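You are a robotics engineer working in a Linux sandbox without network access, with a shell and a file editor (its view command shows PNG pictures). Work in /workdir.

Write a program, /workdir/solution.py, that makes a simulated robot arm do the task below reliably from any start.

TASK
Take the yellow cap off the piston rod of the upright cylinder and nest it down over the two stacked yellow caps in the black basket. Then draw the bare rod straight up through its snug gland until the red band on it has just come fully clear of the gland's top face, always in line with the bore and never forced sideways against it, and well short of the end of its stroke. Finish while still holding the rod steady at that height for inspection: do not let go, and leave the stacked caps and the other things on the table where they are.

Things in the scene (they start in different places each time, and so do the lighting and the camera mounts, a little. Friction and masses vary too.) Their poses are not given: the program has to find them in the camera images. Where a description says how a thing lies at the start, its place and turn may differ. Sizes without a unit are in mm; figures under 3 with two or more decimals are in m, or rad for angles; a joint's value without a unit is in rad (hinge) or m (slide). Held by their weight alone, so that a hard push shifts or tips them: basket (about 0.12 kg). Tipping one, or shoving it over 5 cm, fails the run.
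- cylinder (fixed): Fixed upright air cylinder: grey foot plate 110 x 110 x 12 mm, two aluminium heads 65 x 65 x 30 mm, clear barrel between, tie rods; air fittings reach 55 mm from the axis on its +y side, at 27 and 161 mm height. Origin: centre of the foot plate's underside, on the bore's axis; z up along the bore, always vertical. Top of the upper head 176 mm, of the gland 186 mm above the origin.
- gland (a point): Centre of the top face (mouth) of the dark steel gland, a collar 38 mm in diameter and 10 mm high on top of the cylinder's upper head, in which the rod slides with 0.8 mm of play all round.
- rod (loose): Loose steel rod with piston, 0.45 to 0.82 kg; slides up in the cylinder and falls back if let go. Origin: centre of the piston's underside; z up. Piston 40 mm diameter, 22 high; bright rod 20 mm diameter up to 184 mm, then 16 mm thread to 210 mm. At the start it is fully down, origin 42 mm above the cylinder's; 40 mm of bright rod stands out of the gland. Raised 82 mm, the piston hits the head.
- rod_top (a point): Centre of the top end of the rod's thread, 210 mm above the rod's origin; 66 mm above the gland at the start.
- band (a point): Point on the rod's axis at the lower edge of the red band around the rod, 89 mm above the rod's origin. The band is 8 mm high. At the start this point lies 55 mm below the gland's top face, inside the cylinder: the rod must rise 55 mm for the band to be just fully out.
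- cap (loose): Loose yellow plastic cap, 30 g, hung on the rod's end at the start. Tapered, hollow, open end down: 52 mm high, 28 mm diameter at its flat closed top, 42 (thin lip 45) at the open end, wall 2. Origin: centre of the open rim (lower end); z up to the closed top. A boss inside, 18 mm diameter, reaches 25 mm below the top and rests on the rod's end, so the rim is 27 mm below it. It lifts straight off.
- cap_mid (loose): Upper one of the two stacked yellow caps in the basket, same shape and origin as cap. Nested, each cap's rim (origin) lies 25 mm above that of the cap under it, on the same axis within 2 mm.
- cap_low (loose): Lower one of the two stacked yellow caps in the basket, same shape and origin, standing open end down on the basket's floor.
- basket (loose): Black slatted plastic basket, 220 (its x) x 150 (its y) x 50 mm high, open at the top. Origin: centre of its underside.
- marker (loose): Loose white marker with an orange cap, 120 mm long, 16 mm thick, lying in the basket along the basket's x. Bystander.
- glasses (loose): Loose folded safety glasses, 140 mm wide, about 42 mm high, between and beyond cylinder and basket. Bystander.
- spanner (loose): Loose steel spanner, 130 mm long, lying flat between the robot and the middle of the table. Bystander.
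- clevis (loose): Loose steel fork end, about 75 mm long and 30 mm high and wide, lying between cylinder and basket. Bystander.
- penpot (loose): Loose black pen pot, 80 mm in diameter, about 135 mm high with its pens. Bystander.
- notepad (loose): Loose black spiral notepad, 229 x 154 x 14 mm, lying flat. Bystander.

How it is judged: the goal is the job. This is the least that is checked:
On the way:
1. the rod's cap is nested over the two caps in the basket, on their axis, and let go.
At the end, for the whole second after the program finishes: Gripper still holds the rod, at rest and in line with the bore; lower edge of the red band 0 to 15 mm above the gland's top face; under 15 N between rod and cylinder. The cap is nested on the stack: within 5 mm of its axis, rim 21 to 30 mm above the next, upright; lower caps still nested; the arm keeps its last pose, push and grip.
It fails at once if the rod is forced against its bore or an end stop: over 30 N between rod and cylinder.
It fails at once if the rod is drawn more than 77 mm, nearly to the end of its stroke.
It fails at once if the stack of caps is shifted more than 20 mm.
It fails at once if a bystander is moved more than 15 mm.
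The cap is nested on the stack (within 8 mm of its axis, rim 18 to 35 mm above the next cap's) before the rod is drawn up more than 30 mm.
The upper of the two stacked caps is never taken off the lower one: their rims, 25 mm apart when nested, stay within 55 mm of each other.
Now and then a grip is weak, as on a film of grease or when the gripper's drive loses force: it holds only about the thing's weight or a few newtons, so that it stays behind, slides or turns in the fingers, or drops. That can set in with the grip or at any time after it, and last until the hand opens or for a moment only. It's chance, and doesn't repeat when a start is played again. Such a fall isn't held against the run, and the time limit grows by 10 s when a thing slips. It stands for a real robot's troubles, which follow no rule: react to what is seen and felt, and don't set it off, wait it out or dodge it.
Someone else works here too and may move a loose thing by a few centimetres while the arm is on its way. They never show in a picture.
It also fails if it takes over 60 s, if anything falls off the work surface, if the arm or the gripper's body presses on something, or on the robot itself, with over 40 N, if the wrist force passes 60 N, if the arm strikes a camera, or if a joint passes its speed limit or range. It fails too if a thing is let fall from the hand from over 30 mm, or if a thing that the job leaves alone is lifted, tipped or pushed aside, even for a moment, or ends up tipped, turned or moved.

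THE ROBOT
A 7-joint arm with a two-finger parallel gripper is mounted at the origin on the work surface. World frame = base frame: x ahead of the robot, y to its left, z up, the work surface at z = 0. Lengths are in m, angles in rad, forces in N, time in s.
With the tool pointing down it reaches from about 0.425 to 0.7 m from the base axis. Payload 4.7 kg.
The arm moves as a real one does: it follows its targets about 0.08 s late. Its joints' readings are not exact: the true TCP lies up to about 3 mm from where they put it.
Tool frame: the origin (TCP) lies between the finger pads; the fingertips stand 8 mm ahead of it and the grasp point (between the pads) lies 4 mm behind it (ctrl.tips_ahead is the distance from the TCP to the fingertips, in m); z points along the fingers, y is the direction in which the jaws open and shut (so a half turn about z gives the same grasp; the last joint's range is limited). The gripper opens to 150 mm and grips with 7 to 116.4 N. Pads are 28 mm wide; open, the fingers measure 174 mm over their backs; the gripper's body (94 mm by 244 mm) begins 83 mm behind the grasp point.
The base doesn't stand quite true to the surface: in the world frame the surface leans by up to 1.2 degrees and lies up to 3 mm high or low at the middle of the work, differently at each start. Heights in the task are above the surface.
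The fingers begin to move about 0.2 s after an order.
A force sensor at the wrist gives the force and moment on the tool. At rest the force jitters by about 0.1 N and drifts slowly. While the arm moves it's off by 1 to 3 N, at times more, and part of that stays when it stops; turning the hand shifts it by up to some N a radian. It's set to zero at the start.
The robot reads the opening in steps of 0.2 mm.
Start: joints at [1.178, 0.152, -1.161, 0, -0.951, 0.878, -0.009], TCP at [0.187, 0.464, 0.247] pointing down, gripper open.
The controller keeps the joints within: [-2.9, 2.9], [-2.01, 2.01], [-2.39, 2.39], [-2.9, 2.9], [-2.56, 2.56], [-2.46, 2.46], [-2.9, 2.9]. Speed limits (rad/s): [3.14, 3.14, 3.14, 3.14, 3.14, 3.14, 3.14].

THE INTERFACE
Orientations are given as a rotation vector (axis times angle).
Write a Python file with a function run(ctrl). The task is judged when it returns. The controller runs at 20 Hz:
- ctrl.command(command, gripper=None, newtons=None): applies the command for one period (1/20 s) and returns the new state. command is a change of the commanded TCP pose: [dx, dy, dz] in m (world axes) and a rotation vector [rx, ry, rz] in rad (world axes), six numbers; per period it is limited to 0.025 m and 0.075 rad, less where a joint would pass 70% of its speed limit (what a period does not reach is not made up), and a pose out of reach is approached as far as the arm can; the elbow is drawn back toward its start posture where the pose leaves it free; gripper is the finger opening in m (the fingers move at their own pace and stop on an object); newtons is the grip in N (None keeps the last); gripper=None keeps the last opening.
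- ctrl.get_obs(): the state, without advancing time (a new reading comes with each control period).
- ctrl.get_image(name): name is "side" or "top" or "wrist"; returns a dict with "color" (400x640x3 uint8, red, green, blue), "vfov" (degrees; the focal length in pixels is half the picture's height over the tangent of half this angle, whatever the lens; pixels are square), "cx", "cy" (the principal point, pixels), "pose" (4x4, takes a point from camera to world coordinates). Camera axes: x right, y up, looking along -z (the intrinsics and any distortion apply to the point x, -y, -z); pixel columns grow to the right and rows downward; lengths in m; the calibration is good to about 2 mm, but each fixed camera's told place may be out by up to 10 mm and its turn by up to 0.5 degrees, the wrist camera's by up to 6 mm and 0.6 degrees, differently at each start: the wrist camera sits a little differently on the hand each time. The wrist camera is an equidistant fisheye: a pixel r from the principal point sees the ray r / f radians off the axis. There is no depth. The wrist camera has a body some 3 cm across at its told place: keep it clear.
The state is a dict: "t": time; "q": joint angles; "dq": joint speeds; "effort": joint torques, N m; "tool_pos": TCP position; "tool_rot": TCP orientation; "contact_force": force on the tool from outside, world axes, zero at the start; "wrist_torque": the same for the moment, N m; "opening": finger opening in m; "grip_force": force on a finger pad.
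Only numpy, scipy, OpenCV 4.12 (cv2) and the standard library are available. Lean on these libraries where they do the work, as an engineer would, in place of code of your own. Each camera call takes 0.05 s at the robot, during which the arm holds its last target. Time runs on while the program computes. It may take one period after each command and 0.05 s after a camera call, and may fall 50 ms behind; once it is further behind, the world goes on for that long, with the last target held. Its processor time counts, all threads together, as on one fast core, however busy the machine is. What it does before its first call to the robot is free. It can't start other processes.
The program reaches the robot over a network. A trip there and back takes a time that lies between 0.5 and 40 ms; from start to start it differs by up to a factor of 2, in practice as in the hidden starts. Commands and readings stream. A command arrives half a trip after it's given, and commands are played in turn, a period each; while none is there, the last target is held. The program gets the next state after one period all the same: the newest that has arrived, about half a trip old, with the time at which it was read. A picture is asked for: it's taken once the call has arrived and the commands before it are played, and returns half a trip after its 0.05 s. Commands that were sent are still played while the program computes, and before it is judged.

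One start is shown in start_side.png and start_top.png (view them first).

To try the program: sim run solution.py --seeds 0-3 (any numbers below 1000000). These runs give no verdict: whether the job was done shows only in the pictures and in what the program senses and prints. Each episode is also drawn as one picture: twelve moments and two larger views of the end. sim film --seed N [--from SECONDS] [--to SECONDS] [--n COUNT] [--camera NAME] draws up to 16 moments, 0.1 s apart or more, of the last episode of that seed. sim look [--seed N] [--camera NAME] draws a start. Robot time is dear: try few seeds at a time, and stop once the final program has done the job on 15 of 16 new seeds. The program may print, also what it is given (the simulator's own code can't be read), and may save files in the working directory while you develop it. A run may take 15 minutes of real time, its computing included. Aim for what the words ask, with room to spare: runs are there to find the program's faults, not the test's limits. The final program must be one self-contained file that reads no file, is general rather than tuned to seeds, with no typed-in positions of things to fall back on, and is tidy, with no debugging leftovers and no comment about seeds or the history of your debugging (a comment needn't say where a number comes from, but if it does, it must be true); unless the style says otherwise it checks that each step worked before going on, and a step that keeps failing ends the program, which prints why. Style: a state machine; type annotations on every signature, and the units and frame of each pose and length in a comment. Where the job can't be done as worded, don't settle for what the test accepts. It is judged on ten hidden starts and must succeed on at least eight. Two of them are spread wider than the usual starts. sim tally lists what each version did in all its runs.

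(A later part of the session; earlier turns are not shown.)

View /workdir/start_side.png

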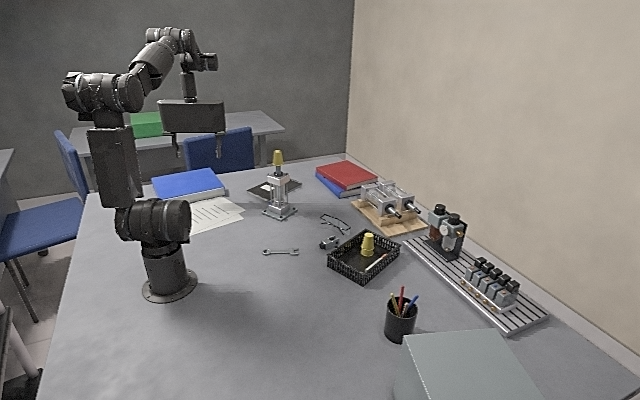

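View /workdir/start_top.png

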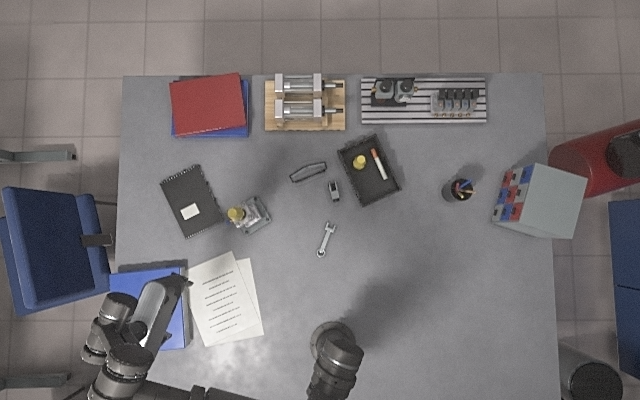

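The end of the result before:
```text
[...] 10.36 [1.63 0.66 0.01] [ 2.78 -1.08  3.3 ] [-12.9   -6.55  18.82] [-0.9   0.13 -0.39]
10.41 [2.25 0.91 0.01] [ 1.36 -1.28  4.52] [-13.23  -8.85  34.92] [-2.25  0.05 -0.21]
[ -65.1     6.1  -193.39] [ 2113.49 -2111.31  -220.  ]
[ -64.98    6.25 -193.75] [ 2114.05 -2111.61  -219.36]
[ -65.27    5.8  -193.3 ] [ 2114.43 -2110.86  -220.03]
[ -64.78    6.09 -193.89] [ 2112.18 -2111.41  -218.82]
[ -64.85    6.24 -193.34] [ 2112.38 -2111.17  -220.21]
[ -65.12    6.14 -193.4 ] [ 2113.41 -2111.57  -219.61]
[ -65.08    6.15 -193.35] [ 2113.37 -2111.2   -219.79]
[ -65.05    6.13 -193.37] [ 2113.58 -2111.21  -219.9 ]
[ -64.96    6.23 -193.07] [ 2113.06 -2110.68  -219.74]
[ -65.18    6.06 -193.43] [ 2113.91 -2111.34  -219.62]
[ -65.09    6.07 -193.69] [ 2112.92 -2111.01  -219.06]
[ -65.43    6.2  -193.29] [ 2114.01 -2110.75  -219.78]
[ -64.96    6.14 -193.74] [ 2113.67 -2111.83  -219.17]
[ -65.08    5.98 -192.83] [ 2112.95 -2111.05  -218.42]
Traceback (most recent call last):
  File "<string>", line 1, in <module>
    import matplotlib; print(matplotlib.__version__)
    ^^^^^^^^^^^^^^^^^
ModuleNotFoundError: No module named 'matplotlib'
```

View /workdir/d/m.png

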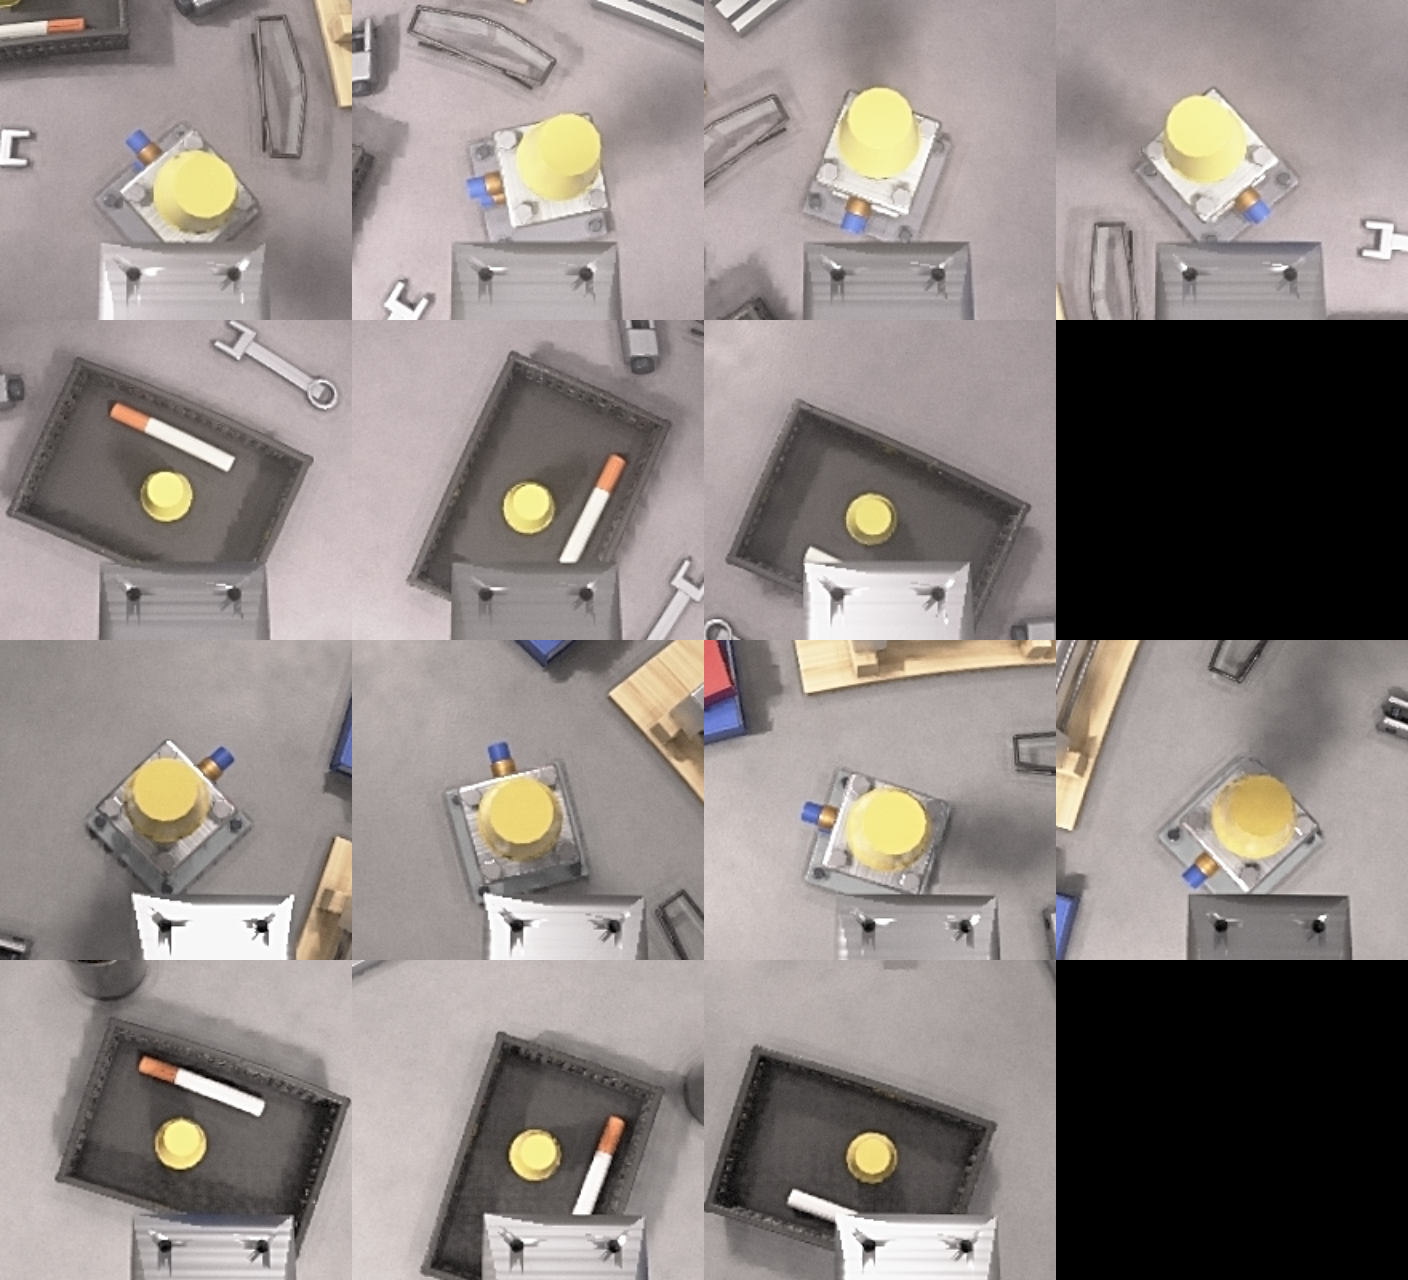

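```bash
cd /workdir; cat > an2.py <<'E'
import pickle,numpy as np,cv2,time
from scipy.spatial.transform import Rotation as Ro
from scipy.optimize import least_squares
np.set_printoptions(precision=2,suppress=True,linewidth=200)
A=np.linspace(0,2*np.pi,24,endpoint=False);N=np.c_[np.cos(A),np.sin(A)]
out=[]
for f in ('596','632'):
  D=pickle.load(open(f'd/probe_{f}.pkl','rb'));V=[]
  for tag,n,im,o in D['im'][2:]:
    c=im['color'].astype(np.float32); y=(np.minimum(c[...,0],c[...,1])-c[...,2]-np.abs(c[...,0]-c[...,1])*.7)/(c.max(2)+15)
    m=(y>.15).astype(np.uint8); m[:,:250]=0;m[:,420:]=0;m[:45]=0
    ct=max(cv2.findContours(m,cv2.RETR_EXTERNAL,cv2.CHAIN_APPROX_NONE)[0],key=cv2.contourArea)[:,0]
    u,v=ct.mean(0).astype(int)
    out.append(np.vstack([cv2.resize(z[v-40:v+40,u-40:u+40],None,fx=3,fy=3,interpolation=0) for z in (im['color'][...,::-1],np.dstack([np.clip(y*500,0,255).astype(np.uint8)]*2+[m*255]))]))
    F=200/np.tan(np.radians(im['vfov'])/2); xy=(ct-[im['cx'],im['cy']])/F; r=np.linalg.norm(xy,axis=1)
    d=np.c_[xy[:,0]*np.sin(r)/r,-xy[:,1]*np.sin(r)/r,-np.cos(r)]
    w=d@im['pose'][:3,:3].T; w=w[:,:2]/-w[:,2:]
    V.append((tag,im['pose'],d[np.argmax(w@N.T,0)]))
  def res(x):
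    E=Ro.from_rotvec(x[3:6]).as_matrix();R=[]
    for tag,T,d in V:
      C=T[:3,3]+T[:3,:3]@x[:3]; w=d@(T[:3,:3]@E).T; w=w[:,:2]/-w[:,2:]
      P=x[6:9] if tag=='cap' else x[9:12]; up=np.r_[x[13:15],1]
      cs=[(0,.014),(-.051,.0225)]+([] if tag=='cap' else [(-.076,.0225)])
      h=np.max([(N@(P+up*z-C)[:2]+r)/(C[2]-P[2]-z) for z,r in cs],0)
      R.append(((w*N).sum(1)-h)*F-x[12])
    return np.r_[np.concatenate(R),x[:3]/.003,x[3:6]/.006,(x[8]-.277)/.004,(x[11]-.08)/.004,x[13:15]/.01]
  x=np.zeros(15);x[6:9]=[.6,0,.277];x[9:12]=[.5,0,.08];t=time.time()
  s=least_squares(res,x,method='lm');print(time.time()-t,s.x*1e3)
  for r in s.fun[:24*7].reshape(7,24):print(r.mean().round(2),r@N/12,r.std().round(2))
cv2.imwrite('d/m.png',np.vstack([np.hstack(out[:7]),np.hstack(out[7:])]))
E
python3 an2.py
```

View /workdir/d/m.png

```text
0.031502723693847656 [   2.54   -1.24    3.4     6.15   -3.37   -0.53  608.31 -119.5   266.43  476.36  135.57   84.84  434.53   30.67  -16.37]
-0.2 [0.19 0.2 ] 1.06
-0.05 [-0.19 -0.  ] 0.47
0.05 [-0.28  0.04] 0.51
-0.17 [ 0.23 -0.21] 0.54
0.45 [0.33 0.18] 0.4
0.57 [-0.18 -0.51] 0.46
-0.64 [-0.17  0.35] 0.44
0.06809115409851074 [  -6.03   -9.5     5.68   26.18   -5.47   -1.16  621.08  207.76  253.2   550.62 -260.34   90.9   223.74   15.14  -52.76]
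-2.39 [-0.82  0.7 ] 1.3
-0.49 [ 0.46 -0.17] 1.52
1.12 [-0.63 -1.12] 1.18
0.55 [0.95 0.7 ] 1.01
0.36 [0.06 0.2 ] 0.49
0.35 [0.05 0.09] 0.31
0.5 [-0.1  -0.26] 0.7
```

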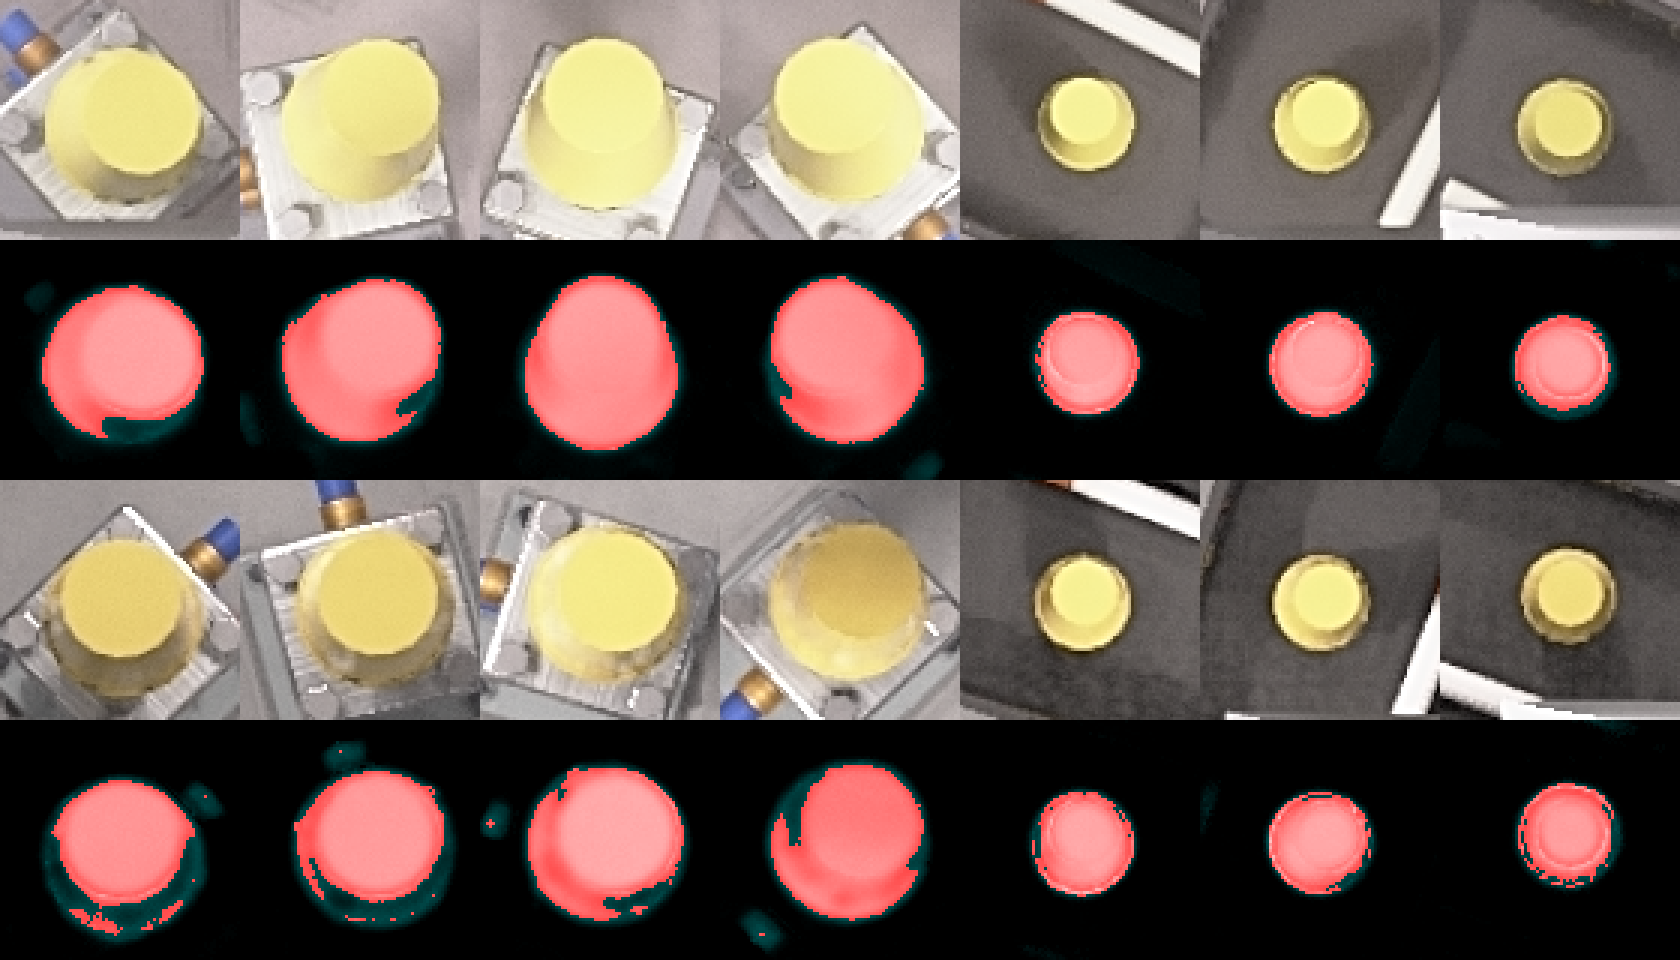

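```bash
cd /workdir; cat > vis.py <<'E'
from __future__ import annotations
import enum
import itertools
from dataclasses import dataclass
from typing import Any, Callable

import cv2
import numpy as np
from scipy.optimize import least_squares
from scipy.spatial.transform import Rotation

Array = np.ndarray
CAP_TOP_RADIUS = 0.014
UP = np.array([0.0, 0.0, 1.0])

# ---------------------------------------------------------------- vision

class Picture:
    """A camera image with its geometry. Points are in m, world frame; pixels are (column, row)."""

    def __init__(self, image: dict[str, Any], fisheye: bool, mount: Array) -> None:
        """mount: correction to the told pose, shift (m) and turn (rad) in the camera frame."""
        self.rgb = image["color"]
        self.fisheye = fisheye
        self.focal = 0.5 * self.rgb.shape[0] / np.tan(np.radians(image["vfov"]) / 2)  # px
        self.centre = np.array([image["cx"], image["cy"]])  # px
        self.told = np.asarray(image["pose"])  # camera to world, m
        self.origin, self.axes = mounted(self.told, mount)

    def project(self, points: Array) -> Array:
        """Pixels at which the points are seen."""
        local = (points - self.origin) @ self.axes * [1, -1, -1]
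        off_axis = np.hypot(local[..., :1], local[..., 1:2]) + 1e-12
        scale = np.arctan2(off_axis, local[..., 2:]) / off_axis if self.fisheye else 1 / local[..., 2:]
        return self.centre + self.focal * scale * local[..., :2]

    def locate(self, pixels: Array, height: float) -> Array:
        """Points where the pixels' rays meet the level plane at world z = height (m)."""
        flat = (pixels - self.centre) / self.focal
        angle = np.linalg.norm(flat, axis=-1, keepdims=True) + 1e-12
        depth = angle / np.tan(angle) if self.fisheye else np.ones_like(angle)
        rays = (np.concatenate([flat, depth], axis=-1) * [1, -1, -1]) @ self.axes.T
        return self.origin + rays * (height - self.origin[2]) / rays[..., 2:]

    def sample(self, points: Array) -> Array:
        """Colours seen at a two-dimensional grid of points."""
        pixels = self.project(points).astype(np.float32)
        return cv2.remap(self.rgb, pixels, None, cv2.INTER_CUBIC).astype(np.float32)


def mounted(told: Array, mount: Array) -> tuple[Array, Array]:
    """A camera's origin (m) and axes in the world frame, once its mount is corrected."""
    axes = told[:3, :3]
    return told[:3, 3] + axes @ mount[:3], axes @ cv2.Rodrigues(mount[3:])[0]


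def yellowness(rgb: Array) -> Array:
    """How yellow colours are, in grey levels: high on the caps, low on grey, wood and orange."""
    red, green, blue = cv2.split(rgb.astype(np.float32))
    return np.minimum(red, green) - blue - 0.7 * np.abs(red - green)


def level_grid(centre: Array, reach: float, step: float) -> Array:
    """Square grid of points at the height of centre (m, world frame)."""
    ticks = np.arange(-reach, reach + step / 2, step)
    x, y = np.meshgrid(ticks, ticks)
    return centre + np.dstack([x, y, np.zeros_like(x)])


def find_cap_top(picture: Picture, guess: Array, reach: float) -> tuple[Array, float] | None:
    """Centre (m, world frame) and radius (m) of a cap's flat top, taken to lie at the height
    of guess and within reach (m) of it. None if there is no such disc."""
    step = 0.001  # m
    grid = level_grid(guess, reach + CAP_TOP_RADIUS, step)
    size = 2 * round(CAP_TOP_RADIUS / step) + 1
    disc = cv2.getStructuringElement(cv2.MORPH_ELLIPSE, (size, size)).astype(np.float32)
    score = cv2.filter2D(yellowness(picture.sample(grid)), -1, disc / disc.sum(),
                         borderType=cv2.BORDER_CONSTANT)
    _, best, _, (column, row) = cv2.minMaxLoc(score)
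    if best < 20:
        return None
    centre, radius = grid[row, column], CAP_TOP_RADIUS
    angles = np.linspace(0, 2 * np.pi, 60, endpoint=False)
    spokes = np.column_stack([np.cos(angles), np.sin(angles), np.zeros_like(angles)])
    design = spokes + UP  # edge offsets from a shift in x, y and a change of radius
    for window in (3.5, 2.0, 1.2):  # mm to each side of the present circle
        offsets = np.arange(-window, window, 0.1)  # mm
        colours = picture.sample(centre + spokes[:, None] * (radius + offsets / 1000)[:, None])
        slope = np.gradient(cv2.GaussianBlur(colours, (13, 1), 2.5), axis=1)
        edges = offsets[np.linalg.norm(slope, axis=2).argmax(axis=1)]
        fit = least_squares(lambda x: design @ x - edges, np.zeros(3), lambda x: design.copy(),
                            loss="cauchy", f_scale=window / 5, xtol=1e-3, ftol=1e-3)
        centre, radius = centre + np.append(fit.x[:2], 0) / 1000, radius + fit.x[2] / 1000
    print('   disc',round(best),np.mean(np.abs(fit.fun) < 0.5).round(2),round(radius*1e3,2))
    return (centre, radius) if np.mean(np.abs(fit.fun) < 0.5) > 0.6 else None
E
cat > an2.py <<'E'
import pickle,time
from vis import *
np.set_printoptions(precision=2,suppress=True,linewidth=200)
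for f,G in (('596',[[.5965,-.1033,.277],[.4728,.1454,.08]]),('632',[[.632,.206,.277],[.5576,-.2539,.08]])):
  D=pickle.load(open(f'd/probe_{f}.pkl','rb'));V=[];G=np.array(G)
  for tag,n,im,o in D['im'][2:]:
    k=int(tag!='cap');P=Picture(im,True,np.zeros(6));t=time.time();c,r=find_cap_top(P,G[k],.03);print(c*1e3,time.time()-t)
    V.append((k,P.told,(c-P.origin)@P.axes))
  for sel in (range(7),[0,1,3],[0,2,3],[4,5,6]):
   def res(x,sel=sel):
    R=[]
    for i in sel:
      k,T,d=V[i];C,A=mounted(T,x[:6]);w=A@d;P=x[6+3*k:9+3*k];R.append((C+w*(P[2]-C[2])/w[2]-P)[:2]/.0003)
    return np.r_[np.concatenate(R),x[:3]/.003,x[3:6]/.006,(x[6:]-G.ravel())/[1,1,.004,1,1,.004]]
   s=least_squares(res,np.r_[np.zeros(6),G.ravel()],method='lm');print(s.x*1e3,'\n    ',res(s.x,range(7))[:14]*.3)
E
python3 an2.py
```

```text
   disc 78 0.83 13.51
[ 603.85 -121.23  277.  ] 0.010495901107788086
   disc 76 0.9 13.54
[ 603.46 -116.18  277.  ] 0.0040950775146484375
   disc 78 0.98 13.76
[ 607.16 -113.78  277.  ] 0.003871917724609375
   disc 75 0.75 13.95
[ 611.5  -116.24  277.  ] 0.003997087478637695
   disc 83 0.7 18.37
[475.86 143.21  80.  ] 0.004419088363647461
   disc 85 0.95 14.19
[472.39 138.75  80.  ] 0.0040209293365478516
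   disc 79 0.92 14.03
[474.23 131.89  80.  ] 0.003713369369506836
[   4.68    2.09   -0.53    6.15    5.31    1.25  607.54 -118.48  277.63  475.78  137.66   81.14] 
     [ 0.13 -0.11 -0.05  0.23 -0.09  0.12  0.01 -0.24 -0.89  0.68  1.48  0.14 -0.6  -0.81]
[   2.77    2.31    0.89    2.27   -2.66   -0.81  607.68 -118.71  276.28  472.8   145.4    80.  ] 
     [ 0.15 -0.12 -0.1   0.21 -0.19  0.24 -0.05 -0.09  0.3  -6.66  4.03 -9.44  4.21 -9.07]
[   2.75    2.56    0.59    2.42   -2.51   -1.07  607.63 -118.64  277.01  472.8   145.4    80.  ] 
     [ 0.1  -0.03 -0.04  0.3  -0.09  0.21 -0.01 -0.18  0.42 -6.85  4.22 -9.32  4.08 -8.87]
[   1.34    2.63   -0.28    4.81   -2.51    0.3   596.5  -103.3   277.    475.79  137.68   81.4 ] 
     [  9.77 -14.7   10.9  -13.42  12.25 -14.11  12.55 -16.07  -0.83   0.66   1.48   0.18  -0.65  -0.84]
   disc 66 0.67 14.99
[626.32 204.75 277.  ] 0.005021572113037109
   disc 73 0.65 15.52
[620.45 203.74 277.  ] 0.004076242446899414
   disc 82 0.9 13.72
[617.07 205.04 277.  ] 0.0037877559661865234
   disc 59 0.62 15.32
[619.29 219.02 277.  ] 0.003809213638305664
   disc 83 0.95 14.01
[ 548.96 -253.52   80.  ] 0.004208803176879883
   disc 83 0.97 13.92
[ 543.8  -259.99   80.  ] 0.0036516189575195312
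   disc 75 0.58 16.64
Traceback (most recent call last):
  File "/workdir/an2.py", line 7, in <module>
    k=int(tag!='cap');P=Picture(im,True,np.zeros(6));t=time.time();c,r=find_cap_top(P,G[k],.03);print(c*1e3,time.time()-t)
                                                                   ^^^
TypeError: cannot unpack non-iterable NoneType object
```

```bash
cd /workdir; python3 - <<'E'
s=open('vis.py').read()
i=s.index('def find_cap_top')
s=s[:i]+'''def find_cap_top(picture: Picture, guess: Array, reach: float) -> tuple[Array, float] | None:
    """Centre (m, world frame) and radius (m) of a cap's flat top, taken to lie at the height
    of guess and within reach (m) of it. None if there is no such disc.

    The walls lose their colour at a grazing view, so the outline is of no use. The top is
    evenly lit: its rim is the first edge that a spoke meets on its way out from the middle.
    """
    step = 0.001  # m
    grid = level_grid(guess, reach + CAP_TOP_RADIUS, step)
    size = 2 * round(CAP_TOP_RADIUS / step) + 1
    disc = cv2.getStructuringElement(cv2.MORPH_ELLIPSE, (size, size)).astype(np.float32)
    score = cv2.filter2D(yellowness(picture.sample(grid)), -1, disc / disc.sum(),
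                         borderType=cv2.BORDER_CONSTANT)
    _, best, _, (column, row) = cv2.minMaxLoc(score)
    if best < 20:
        return None
    centre = grid[row, column]
    angles = np.linspace(0, 2 * np.pi, 60, endpoint=False)
    spokes = np.column_stack([np.cos(angles), np.sin(angles), np.zeros_like(angles)])
    radii = np.arange(6.0, 21.0, 0.1)  # mm
    for _ in range(2):
        colours = picture.sample(centre + spokes[:, None] * radii[:, None] / 1000)
        slope = np.linalg.norm(np.gradient(cv2.GaussianBlur(colours, (19, 1), 4), axis=1), axis=2)
        first = radii[(slope > 4.5 * np.median(slope[:, radii < 10]) + 0.1).argmax(axis=1), None]
        edges = radii[(slope * ((radii >= first) & (radii < first + 2))).argmax(axis=1)]
        rim = spokes[:, :2] * edges[:, None]  # mm from centre, world axes
        fit = least_squares(lambda x: np.linalg.norm(rim - x[:2], axis=1) - x[2],
                            [0, 0, 1000 * CAP_TOP_RADIUS], loss="cauchy", f_scale=0.3, ftol=1e-4)
        centre = centre + np.append(fit.x[:2], 0) / 1000
    print('   disc',round(best),np.mean(np.abs(fit.fun) < 0.5).round(2),round(fit.x[2],2))
    return (centre, fit.x[2] / 1000) if np.mean(np.abs(fit.fun) < 0.5) > 0.5 else None
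'''
open('vis.py','w').write(s)
E
python3 an2.py
```

```text
   disc 78 0.82 13.25
[ 603.54 -121.2   277.  ] 0.010257244110107422
   disc 76 0.73 13.42
[ 603.13 -116.03  277.  ] 0.008280515670776367
   disc 78 0.93 13.45
[ 606.84 -113.52  277.  ] 0.008001089096069336
   disc 75 0.82 13.49
[ 611.64 -115.96  277.  ] 0.008142709732055664
   disc 83 0.73 12.77
[478.62 140.62  80.  ] 0.008244037628173828
   disc 85 0.63 12.84
[471.19 139.63  80.  ] 0.007534980773925781
   disc 79 0.65 12.79
[472.83 132.52  80.  ] 0.007270097732543945
[   2.89    2.94    1.17    0.06   -2.41   -1.34  607.55 -118.59  275.68  475.61  136.61   80.56] 
     [ 0.16 -0.06 -0.01  0.15 -0.24  0.1   0.09 -0.19  0.08 -0.18 -0.24  0.08  0.16  0.1 ]
[   2.91    2.45    0.93    2.42   -2.79   -0.84  607.59 -118.59  276.29  472.8   145.4    80.  ] 
     [ 0.13 -0.07 -0.11  0.15 -0.38  0.13 -0.02 -0.08  2.94 -9.5   3.09 -8.68  2.94 -8.19]
[   2.83    2.62    0.8     2.59   -2.64   -1.25  607.51 -118.56  276.79  472.8   145.4    80.  ] 
     [ 0.1   0.04 -0.01  0.27 -0.2   0.14  0.1  -0.18  3.08 -9.65  3.24 -8.53  2.78 -8.03]
[   2.35    1.79    0.43    3.     -3.75   -1.18  596.5  -103.3   277.    475.6   136.6    79.89] 
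     [ 10.7  -15.97  10.12 -15.    10.29 -14.38  11.48 -14.62   0.09  -0.16  -0.26   0.09   0.16   0.07]
   disc 66 0.73 13.71
[626.33 203.3  277.  ] 0.007515430450439453
   disc 73 0.8 13.51
[620.86 201.78 277.  ] 0.0064847469329833984
   disc 82 0.87 13.48
[617.1 205.3 277. ] 0.0067195892333984375
   disc 59 0.43 16.96
Traceback (most recent call last):
  File "/workdir/an2.py", line 7, in <module>
    k=int(tag!='cap');P=Picture(im,True,np.zeros(6));t=time.time();c,r=find_cap_top(P,G[k],.03);print(c*1e3,time.time()-t)
                                                                   ^^^
TypeError: cannot unpack non-iterable NoneType object
```

```bash
cd /workdir; python3 - <<'E'
s=open('vis.py').read()
i=s.index('def find_cap_top')
s=s[:i]+'''def likeliest_cap_top(picture: Picture, guess: Array, reach: float) -> Array | None:
    """Point (m, world frame) within reach (m) of guess, and level with it, that is best
    encircled by edges at a cap top's radius and is yellow inside."""
    step = 0.0007  # m
    grid = level_grid(guess, reach + CAP_TOP_RADIUS, step)
    colours = cv2.GaussianBlur(picture.sample(grid), (0, 0), 1.0)
    x, y, _ = cv2.split(level_grid(np.zeros(3), 23 * step, step))
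    disc = (np.hypot(x, y) < CAP_TOP_RADIUS).astype(np.float32)
    yellow = cv2.filter2D(yellowness(colours), -1, disc / disc.sum(), borderType=cv2.BORDER_CONSTANT)
    if yellow.max() < 20:
        return None
    # Squared complex gradients count an edge by its direction, whichever side is brighter.
    down, right = np.gradient(colours, axis=(0, 1))
    edges = ((right + 1j * down) ** 2).sum(axis=2)
    edges /= np.abs(edges) + 10
    ring = np.exp(2j * np.arctan2(y, x) - ((np.hypot(x, y) - CAP_TOP_RADIUS) / step) ** 2)
    score = cv2.filter2D(edges.real, -1, ring.real) + cv2.filter2D(edges.imag, -1, ring.imag)
    _, _, _, (column, row) = cv2.minMaxLoc(score * yellow * (yellow > 0.75 * yellow.max()))
    return grid[row, column]


def find_cap_top(picture: Picture, guess: Array, reach: float) -> tuple[Array, float] | None:
    """Centre (m, world frame) and radius (m) of a cap's flat top, taken to be level with guess
    and within reach (m) of it. The walls lose their colour at a grazing view, so the top's
    rim is measured rather than the cap's outline."""
    centre = likeliest_cap_top(picture, guess, reach)
    if centre is None:
        return None
    radius = CAP_TOP_RADIUS
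    angles = np.linspace(0, 2 * np.pi, 60, endpoint=False)
    spokes = np.column_stack([np.cos(angles), np.sin(angles), np.zeros_like(angles)])
    design = spokes + UP  # takes a shift in x and y and a change of radius to edge offsets
    for window in (1.8, 1.2):  # mm to each side of the present circle
        offsets = np.arange(-window, window, 0.1)  # mm
        colours = picture.sample(centre + spokes[:, None] * (radius + offsets / 1000)[:, None])
        slope = np.gradient(cv2.GaussianBlur(colours, (13, 1), 2.5), axis=1)
        edges = offsets[np.linalg.norm(slope, axis=2).argmax(axis=1)]
        fit = least_squares(lambda x: design @ x - edges, np.zeros(3), loss="cauchy", f_scale=0.3, ftol=1e-3)
        centre, radius = centre + np.append(fit.x[:2], 0) / 1000, radius + fit.x[2] / 1000
    print('   disc',np.mean(np.abs(fit.fun) < 0.5).round(2),round(radius*1e3,2))
    return (centre, radius) if np.mean(np.abs(fit.fun) < 0.5) > 0.55 else None
'''
open('vis.py','w').write(s)
E
python3 an2.py
```

```text
   disc 0.85 13.55
[ 603.79 -121.2   277.  ] 0.01654815673828125
   disc 0.92 13.55
[ 603.47 -116.22  277.  ] 0.008924722671508789
   disc 0.98 13.76
[ 607.16 -113.78  277.  ] 0.008087635040283203
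   disc 0.9 13.95
[ 611.51 -116.27  277.  ] 0.008795499801635742
   disc 1.0 14.14
[479.95 140.01  80.  ] 0.009200811386108398
   disc 0.97 14.19
[472.4  138.75  80.  ] 0.008584737777709961
   disc 0.9 14.02
[474.24 131.89  80.  ] 0.010002851486206055
[   2.78    2.7     0.83    0.94   -2.5    -1.31  607.62 -118.66  276.29  476.93  135.93   80.36] 
     [ 0.15 -0.11 -0.    0.14 -0.13  0.16 -0.02 -0.19  0.18 -0.16 -0.33 -0.03  0.14  0.19]
[   2.79    2.29    0.89    2.26   -2.65   -0.82  607.66 -118.73  276.29  472.8   145.4    80.  ] 
     [ 0.12 -0.1  -0.08  0.18 -0.2   0.26 -0.04 -0.07  4.37 -9.84  4.02 -9.47  4.24 -9.09]
[   2.77    2.54    0.6     2.41   -2.53   -1.09  607.6  -118.65  276.99  472.8   145.4    80.  ] 
     [  0.1   -0.02  -0.     0.24  -0.1    0.2   -0.    -0.18   4.47 -10.03   4.21  -9.36   4.13  -8.88]
[   2.29    1.84    0.46    3.03   -3.69   -1.23  596.5  -103.3   277.    476.93  135.93   79.88] 
     [ 10.9  -15.9   10.5  -15.1   10.7  -14.63  11.41 -15.01   0.19  -0.14  -0.34  -0.03   0.15   0.17]
   disc 0.7 14.24
[626.34 203.83 277.  ] 0.011156082153320312
   disc 0.75 14.36
[621.26 202.47 277.  ] 0.00935816764831543
   disc 0.87 13.72
[617.06 205.03 277.  ] 0.009981155395507812
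   disc 0.8 13.52
[618.64 210.2  277.  ] 0.009478569030761719
   disc 0.92 14.02
[ 548.94 -253.55   80.  ] 0.008699178695678711
   disc 0.95 13.93
[ 543.82 -259.99   80.  ] 0.008503198623657227
   disc 1.0 13.73
[ 551.24 -265.11   80.  ] 0.009663820266723633
[  -1.86    3.42    0.76    3.35    3.43    1.07  622.25  207.09  276.96  549.96 -259.22   79.99] 
     [ 0.2   0.   -0.02  0.34 -0.48 -0.2   0.29 -0.14  0.   -0.23 -0.25  0.23  0.25  0.  ]
[  -2.08    3.21    1.02    3.1     2.03    0.79  622.38  207.1   276.3   557.6  -253.9    80.  ] 
     [ 0.2  -0.06 -0.16  0.16 -0.78 -0.34 -0.04 -0.1  -7.9  -5.17 -8.28 -5.34 -7.15 -5.7 ]
[  -2.3     3.6     0.69    3.19    1.7     0.75  622.3   206.98  277.12  557.6  -253.9    80.  ] 
     [ 0.09  0.19 -0.03  0.55 -0.41 -0.07  0.32 -0.11 -7.95 -5.5  -7.93 -5.4  -7.08 -5.36]
[  -1.93    2.75    0.88    4.73    3.28    1.1   632.    206.    277.    549.95 -259.22   79.7 ] 
     [ -9.5    0.82 -10.     1.25 -10.51   0.97  -9.53   1.22   0.01  -0.22  -0.25   0.23   0.24  -0.01]
```

```bash
cd /workdir; mkdir -p parts; cat > parts/0.py <<'E'
"""Nest the piston rod's cap on the stack in the basket, then draw the rod until its band shows.

Lengths are in m, angles in rad, forces in N and times in s unless a comment says otherwise.
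The world frame is the robot's base frame. A cap's position is the centre of its closed top.
"""
from __future__ import annotations

import enum
import itertools
from typing import Any, NamedTuple

import cv2
import numpy as np
from scipy.optimize import least_squares
from scipy.spatial.transform import Rotation

Array = np.ndarray
UP = np.array([0.0, 0.0, 1.0])  # world frame
PERIOD = 0.05  # s

# Sizes of the parts, m.
CAP_LENGTH = 0.052
CAP_TOP_RADIUS = 0.014
CAP_RIM_RADIUS = 0.021
NEST_PITCH = 0.025
ROD_RADIUS = 0.010
BAND_WIDTH = 0.008
BAND_DEPTH = 0.055  # of the band's lower edge under the gland's face, rod down

# Heights above the work surface, m.
GLAND_HEIGHT = 0.186
HUNG_CAP_HEIGHT = 0.277
STACK_HEIGHT = 0.080

# The plan.
TRAVEL_HEIGHT = 0.315  # m, world z of the TCP: the fingers and a held cap clear the rod
STACK_VIEW_HEIGHT = 0.19  # m, world z of the TCP: the gripper's body still clears the rod
VIEW_OFFSET = np.array([0.095, 0.0, 0.0])  # m, tool frame, target to TCP: a bracket hides the jaws
CAP_GRIP_DEPTH = 0.024  # m, fingertips below the cap's top
ROD_GRIP_HEIGHT = 0.020  # m, fingertips above the gland's face
BAND_CLEARANCE = 0.006  # m, wanted between the gland's face and the band's lower edge
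CAP_OPENING, ROD_OPENING = 0.065, 0.050  # m between the jaws on approach
LIGHT_GRIP, CAP_GRIP, ROD_GRIP = 7.0, 15.0, 50.0  # N
MAX_VISITS = 5  # to any one state


class Failure(Exception):
    """The job cannot go on; the message says why."""


E
python3 - <<'E'
s=open('vis.py').read()
s=s[s.index('# ------'):]
open('parts/1.py','w').write(s+'''

def yellow_mask(rgb: Array) -> Array:
    """Pixels that have the caps' colour."""
    return cv2.inRange(cv2.cvtColor(rgb, cv2.COLOR_RGB2HSV), (18, 90, 45), (36, 255, 255))


def yellow_blobs(picture: Picture) -> list[Array]:
    """Centres (px) of the compact yellow patches in a fixed camera's picture, best first."""
    mask = cv2.morphologyEx(yellow_mask(picture.rgb), cv2.MORPH_OPEN, np.ones((4, 4), np.uint8))
    count, labels, _, centres = cv2.connectedComponentsWithStats(mask)
    means = ndimage.mean(yellowness(picture.rgb)[mask > 0], labels[mask > 0], np.arange(1, count))
    return [centres[1 + index] for index in np.argsort(-means)[:6]]


def yellow_share(picture: Picture, point: Array) -> float:
    """Share of yellow pixels around a point (m, world frame)."""
    patch = cv2.getRectSubPix(picture.rgb, (11, 13), tuple(picture.project(point)))
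    return float(np.mean(yellow_mask(patch) > 0))


def within_reach(point: Array) -> bool:
    """Whether a point (m, world frame) lies in or near the ring that the arm can work in."""
    return bool(0.33 < np.hypot(point[0], point[1]) < 0.78)


def survey(top: Picture, side: Picture) -> tuple[Array, Array] | None:
    """Rough positions (m, world frame) of the hung cap and of the stack's upper cap. The top
    camera offers candidates and the side camera tells which lies at which height."""
    best, best_score = None, 0.2
    for first, second in itertools.permutations(yellow_blobs(top), 2):
        cap = top.locate(first, HUNG_CAP_HEIGHT - CAP_LENGTH / 4) + UP * CAP_LENGTH / 4
        stack = top.locate(second, STACK_HEIGHT - CAP_LENGTH / 4) + UP * CAP_LENGTH / 4
        score = sum(yellow_share(side, point - UP * CAP_LENGTH / 2) for point in (cap, stack))
        if within_reach(cap) and within_reach(stack) and score > best_score:
            best, best_score = (cap, stack), score
    return best


def calibrate(sightings: list[tuple[Picture, Array]]) -> tuple[Array, Array]:
    """Wrist camera's mount correction (m and rad, camera frame) and a cap's position (m, world
    frame), from where the cap seemed to be (m, world frame) at several turns of the hand."""
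    guess = np.mean([point for _, point in sightings], axis=0)

    def residuals(x: Array) -> Array:
        terms = [x[:3] / 0.003, x[3:6] / 0.005, (x[8:] - guess[2]) / 0.004]  # prior spreads
        for picture, point in sightings:
            origin, axes = mounted(picture.told, x[:6])
            ray = axes @ picture.axes.T @ (point - picture.origin)
            terms.append((origin + ray * (x[8] - origin[2]) / ray[2] - x[6:])[:2] / 0.0003)
        return np.concatenate(terms)

    fit = least_squares(residuals, np.concatenate([np.zeros(6), guess]), method="lm")
    print('   calib', (fit.x*1e3).round(1), fit.fun.round(1))
    return (fit.x[:6], fit.x[6:]) if np.abs(fit.fun).max() < 4 else None


''')
E
sed -i 's/^from scipy.optimize/from scipy import ndimage\nfrom scipy.optimize/' parts/0.py
sed -i 's/-> tuple\[Array, Array\]:\n    """Wrist/X/; s/def calibrate(sightings: list\[tuple\[Picture, Array\]\]) -> tuple\[Array, Array\]:/def calibrate(sightings: list[tuple[Picture, Array]]) -> tuple[Array, Array] | None:/; s/np.ones((4, 4)/np.ones((5, 5)/' parts/1.py
cat > parts/2.py <<'E'
# ---------------------------------------------------------------- motion

def hand_down(point: Array, turn: float) -> Rotation:
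    """Tool orientation (world frame) pointing down at a point (m, world frame), with the wrist
    camera turned (rad, about world z) from the side that faces away from the base."""
    yaw = np.arctan2(point[1], point[0]) + turn
    return Rotation.from_euler("yz", [np.pi, yaw])


def at_height(point: Array, height: float) -> Array:
    """The point (m, world frame) moved to world z = height (m)."""
    return np.array([point[0], point[1], height])


class Arm:
    """Absolute moves on top of the controller's relative commands."""

    def __init__(self, ctrl: Any) -> None:
        self.ctrl = ctrl
        self.state = ctrl.get_obs()
        self.target = self.position  # m, world frame: commanded TCP position
        self.aim = self.orientation  # world frame: commanded TCP orientation
        self.zero = np.zeros(6)  # N and N m, world axes: wrist reading without contact
        self.trims = 0

    @property
    def position(self) -> Array:
        """Measured TCP position, m, world frame."""
        return np.array(self.state["tool_pos"])

    @property
    def orientation(self) -> Rotation:
        """Measured TCP orientation, world frame."""
        return Rotation.from_rotvec(self.state["tool_rot"])

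    @property
    def opening(self) -> float:
        """Gap between the jaws, m."""
        return float(self.state["opening"])

    @property
    def wrench(self) -> Array:
        """Force (N) and moment (N m) on the tool since the last tare, world axes."""
        return np.concatenate([self.state["contact_force"], self.state["wrist_torque"]]) - self.zero

    def step(self, change: Array, opening: float | None = None, grip: float | None = None) -> None:
        """Change the commanded pose (m and rad, world axes) for one period; jaws in m and N."""
        self.target = self.target + change[:3]
        self.aim = Rotation.from_rotvec(change[3:]) * self.aim
        self.state = self.ctrl.command(change, opening, grip)

    def hold(self, seconds: float) -> Array:
        """Stand still; returns the mean wrench."""
        readings = []
        for _ in range(round(seconds / PERIOD)):
            self.step(np.zeros(6))
            readings.append(self.wrench)
        return np.mean(readings, axis=0)

    def tare(self) -> None:
        """Take the present wrist reading as zero."""
        self.zero = self.zero + self.hold(0.2)

    def set_jaws(self, opening: float, grip: float | None = None) -> None:
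        """Order an opening (m) and a grip (N), and wait until the fingers have stopped."""
        self.step(np.zeros(6), opening, grip)
        self.hold(0.25)
        for _ in range(20):
            before = self.opening
            self.hold(0.15)
            if abs(self.opening - before) < 0.0003:
                return

    def path(self, position: Array, orientation: Rotation, speed: float) -> Array:
        """Pose changes, one a period, of a smooth straight move to a pose (m, world frame)
        at no more than speed (m/s)."""
        shift, turn = position - self.target, (orientation * self.aim.inv()).as_rotvec()
        length, angle = np.linalg.norm(shift), np.linalg.norm(turn)
        seconds = max(np.pi / 2 * max(length / speed, angle / 1.4), np.sqrt(3 * length), PERIOD)
        progress = (1 - np.cos(np.linspace(0, np.pi, int(np.ceil(seconds / PERIOD)) + 1))) / 2
        return np.outer(np.diff(progress), np.concatenate([shift, turn]))

    def move(self, position: Array, orientation: Rotation | None = None, speed: float = 0.5,
             limit: float = np.inf) -> bool:
        """Move to a pose (m, world frame). Stops and returns False at a force over limit (N)."""
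        for change in self.path(position, self.aim if orientation is None else orientation, speed):
            self.step(change)
            if np.linalg.norm(self.wrench[:3]) > limit:
                return False
        return True

    def settle(self, tolerance: float = 0.001, patience: float = 1.0) -> None:
        """Wait up to patience (s) for the TCP to lie within tolerance (m) of its target. The
        standing offset between commands and readings is averaged out on the way."""
        self.hold(0.2)
        calm = 0
        for _ in range(round(patience / PERIOD)):
            error = np.concatenate([self.target - self.position, (self.aim * self.orientation.inv()).as_rotvec()])
            distance = np.linalg.norm(error[:3])
            self.trims = 0 if distance > 0.005 else self.trims + 1
            self.state = self.ctrl.command(error * max(1 / (5 + self.trims / 2), 0.06))
            calm = calm + 1 if distance < tolerance else 0
            if calm == 3:
                return

    def touch_down(self, floor: float, speed: float, limit: float) -> bool:
        """Sink at speed (m/s) until pushed up with over limit (N); False if the TCP gets to
        world z = floor (m) first."""
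        pushed = 0
        while self.target[2] > floor and pushed < 2:
            self.step(np.array([0, 0, 0 if pushed else -speed * PERIOD, 0, 0, 0]))
            pushed = pushed + 1 if self.wrench[2] > limit else 0
        return pushed == 2

    def comply(self, rise: float = 0.0, opening: float | None = None, grip: float | None = None) -> None:
        """One period of rising (m) while giving way to sideways force; jaws in m and N."""
        force = self.wrench[:2]
        shift = np.clip(0.00003 * (force - np.clip(force, -1.0, 1.0)), -0.0003, 0.0003)
        self.step(np.array([*shift, rise, 0, 0, 0]), opening, grip)


E
cat > parts/3.py <<'E'
# ---------------------------------------------------------------- the job
def run(ctrl):
    arm=Arm(ctrl); mount=np.zeros(6)
    def pic(n): return Picture(ctrl.get_image(n),n=='wrist',mount if n=='wrist' else np.zeros(6))
    def say(*a): print(round(arm.state['t'],2),*a)
    cap,stack=survey(pic('top'),pic('side')); say(cap,stack)
    arm.step(np.zeros(6),CAP_OPENING,CAP_GRIP)
    arm.move(at_height(arm.target,TRAVEL_HEIGHT))
    S=[]
    for turn in (np.pi/2,0,-np.pi/2):
        R=hand_down(cap,turn); arm.move(at_height(cap,TRAVEL_HEIGHT)+R.apply(VIEW_OFFSET),R); arm.settle(.002,.3)
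        p=pic('wrist'); cap,_=find_cap_top(p,cap,.035); S.append((p,cap))
    mount,cap=calibrate(S); say('cal')
    arm.move(at_height(cap,TRAVEL_HEIGHT)); arm.tare()
    say(arm.move(cap-UP*(CAP_GRIP_DEPTH-.008),speed=.1,limit=8)); arm.settle(); say('close',arm.target-arm.position)
    arm.set_jaws(0,CAP_GRIP); say('closed',arm.opening,arm.wrench)
    arm.move(at_height(cap,TRAVEL_HEIGHT),speed=.1); say('lifted',arm.opening); pic('side');pic('wrist')
    R=hand_down(stack,-np.pi/2); v=stack+R.apply(VIEW_OFFSET)
    arm.move(at_height(v,TRAVEL_HEIGHT),R); arm.move(at_height(v,STACK_VIEW_HEIGHT)); arm.hold(.25)
    stack,r=find_cap_top(pic('wrist'),stack,.06); say(stack,r)
    arm.move(at_height(stack,STACK_VIEW_HEIGHT))
    seat=stack+UP*(NEST_PITCH-CAP_GRIP_DEPTH+.008)
    arm.move(seat+UP*.04); arm.settle(); arm.tare(); say('enter',arm.target-arm.position); pic('side')
    say(arm.move(seat+UP*.01,speed=.06,limit=6)); say(arm.touch_down(seat[2]-.012,.015,2.5),arm.position-seat,arm.opening)
    arm.set_jaws(CAP_OPENING); say('open')
    arm.move(at_height(stack,STACK_VIEW_HEIGHT)); arm.move(at_height(stack+R.apply(VIEW_OFFSET),STACK_VIEW_HEIGHT)); arm.hold(.25)
    say(find_cap_top(pic('wrist'),stack+UP*NEST_PITCH,.02))
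    arm.step(np.zeros(6),ROD_OPENING,LIGHT_GRIP)
    arm.move(at_height(arm.target,TRAVEL_HEIGHT)); R=hand_down(cap,-np.pi/2)
    arm.move(at_height(cap,TRAVEL_HEIGHT)+R.apply(VIEW_OFFSET),R); arm.hold(.25); pic('wrist')
    arm.move(at_height(cap,TRAVEL_HEIGHT),R); arm.tare()
    g=cap-UP*(HUNG_CAP_HEIGHT-GLAND_HEIGHT)
    say(arm.move(g+UP*(ROD_GRIP_HEIGHT+.008),speed=.15,limit=8)); arm.settle(); arm.tare(); pic('side'); say('rodclose',g)
    for o in np.arange(.032,.014,-.001): arm.comply(opening=o)
    for f in np.linspace(7,ROD_GRIP,15): arm.comply(opening=0,grip=f)
    for _ in range(8): arm.comply()
    say('lift')
    for c in arm.path(arm.target+UP*.061,arm.aim,.03):
        arm.comply(c[2])
        if np.linalg.norm(arm.wrench[:3])>22: break
    for _ in range(20): arm.comply()
    pic('side');pic('side');pic('wrist');pic('top')
E
cat > wrap.py <<'E'

_run=run
def run(ctrl):
    import pickle
    np.set_printoptions(precision=4,suppress=True,linewidth=200)
    D={'im':[],'log':[]}
    class C:
        tips_ahead=ctrl.tips_ahead; MotionError=ctrl.MotionError
        def get_obs(s): return ctrl.get_obs()
        def get_image(s,n):
            im=ctrl.get_image(n); D['im'].append((n,im,ctrl.get_obs())); return im
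        def command(s,v,gripper=None,newtons=None):
            if 'FAULT' in globals(): gripper,newtons=FAULT(ctrl.get_obs(),gripper,newtons)
            o=ctrl.command(v,gripper,newtons); D['log'].append((np.array(v),o)); return o
    try: _run(C())
    finally:
        k=int(D['im'][0][1]['cx']*1e4)%10000; print('log',k); pickle.dump(D,open(f'd/log_{k}.pkl','wb'))
E
cat parts/?.py wrap.py > dev.py; sim run dev.py --seeds 1-2
```

```text
seed 1: ran (32.21 s)
  peaks (forces smoothed over 0.04 s; joint_speed as a share of its limit): {'wrist_N': 8.55, 'joint_speed': 0.5}
  printed:
    0.0 [ 0.5942 -0.1019  0.277 ] [0.4662 0.1449 0.08  ]
       disc 0.95 13.49
       disc 0.83 13.68
       disc 0.85 13.78
       calib [   3.2    2.5    0.8    1.8   -1.7   -1.7  607.8 -118.9  276.6] [ 1.1  0.8  0.3  0.4 -0.3 -0.3 -0.1  0.4  0.2 -0.7  0.2  0.3 -0.4]
    8.22 cal
    9.96 True
    10.36 close [-0.0006  0.0005 -0.    ]
    10.96 closed 0.031977 [ 0.9145  2.1516  0.99    0.157  -0.0325 -0.013 ]
    11.86 lifted 0.031977
       disc 0.97 14.07
    14.18 [0.4772 0.1354 0.08  ] 0.014074433247982056
    16.07 enter [-0.0001 -0.0004  0.0004]
    16.95 True
    17.6 True [ 0.0006 -0.0011  0.0021] 0.031977
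    18.35 open
       disc 0.77 14.13
    19.7 (array([0.4775, 0.1341, 0.105 ]), np.float64(0.014134453403893616))
    23.67 True
    24.22 rodclose [ 0.6078 -0.1189  0.1856]
    26.36 lift
    log 6580
seed 2: ran (33.57 s)
  peaks (forces smoothed over 0.04 s; joint_speed as a share of its limit): {'wrist_N': 9.6, 'joint_speed': 0.49}
  printed:
    0.0 [0.6289 0.2037 0.277 ] [ 0.5553 -0.2488  0.08  ]
       disc 0.75 14.19
       disc 0.83 13.71
       disc 0.8 13.87
       calib [ -2.3   3.8   0.6   2.8   1.6   0.8 622.2 206.9 277. ] [-0.8  1.3  0.2  0.6  0.3  0.2 -0.   0.9  0.8 -1.6 -0.   0.8 -0.8]
    7.81 cal
    9.49 True
    10.09 close [ 0.001   0.     -0.0002]
    10.69 closed 0.032351 [-1.5554  2.9425  3.184   0.1841  0.1209 -0.0024]
    11.54 lifted 0.032351
       disc 0.92 13.8
    13.81 [ 0.5502 -0.2589  0.08  ] 0.013798430803408547
    16.34 enter [-0.0001  0.0013 -0.001 ]
    17.23 True
    18.38 True [ 0.0003 -0.0018 -0.0036] 0.032351
    19.12 open
       disc 0.92 13.73
    20.52 (array([ 0.551 , -0.2601,  0.105 ]), np.float64(0.013729672572967156))
    24.99 True
    25.59 rodclose [0.6222 0.2069 0.186 ]
    27.73 lift
    log 6580
seed 1 drawn, picture: /workdir/pics/film_5_1.png
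seed 2 drawn, picture: /workdir/pics/film_5_2.png
2 run
```

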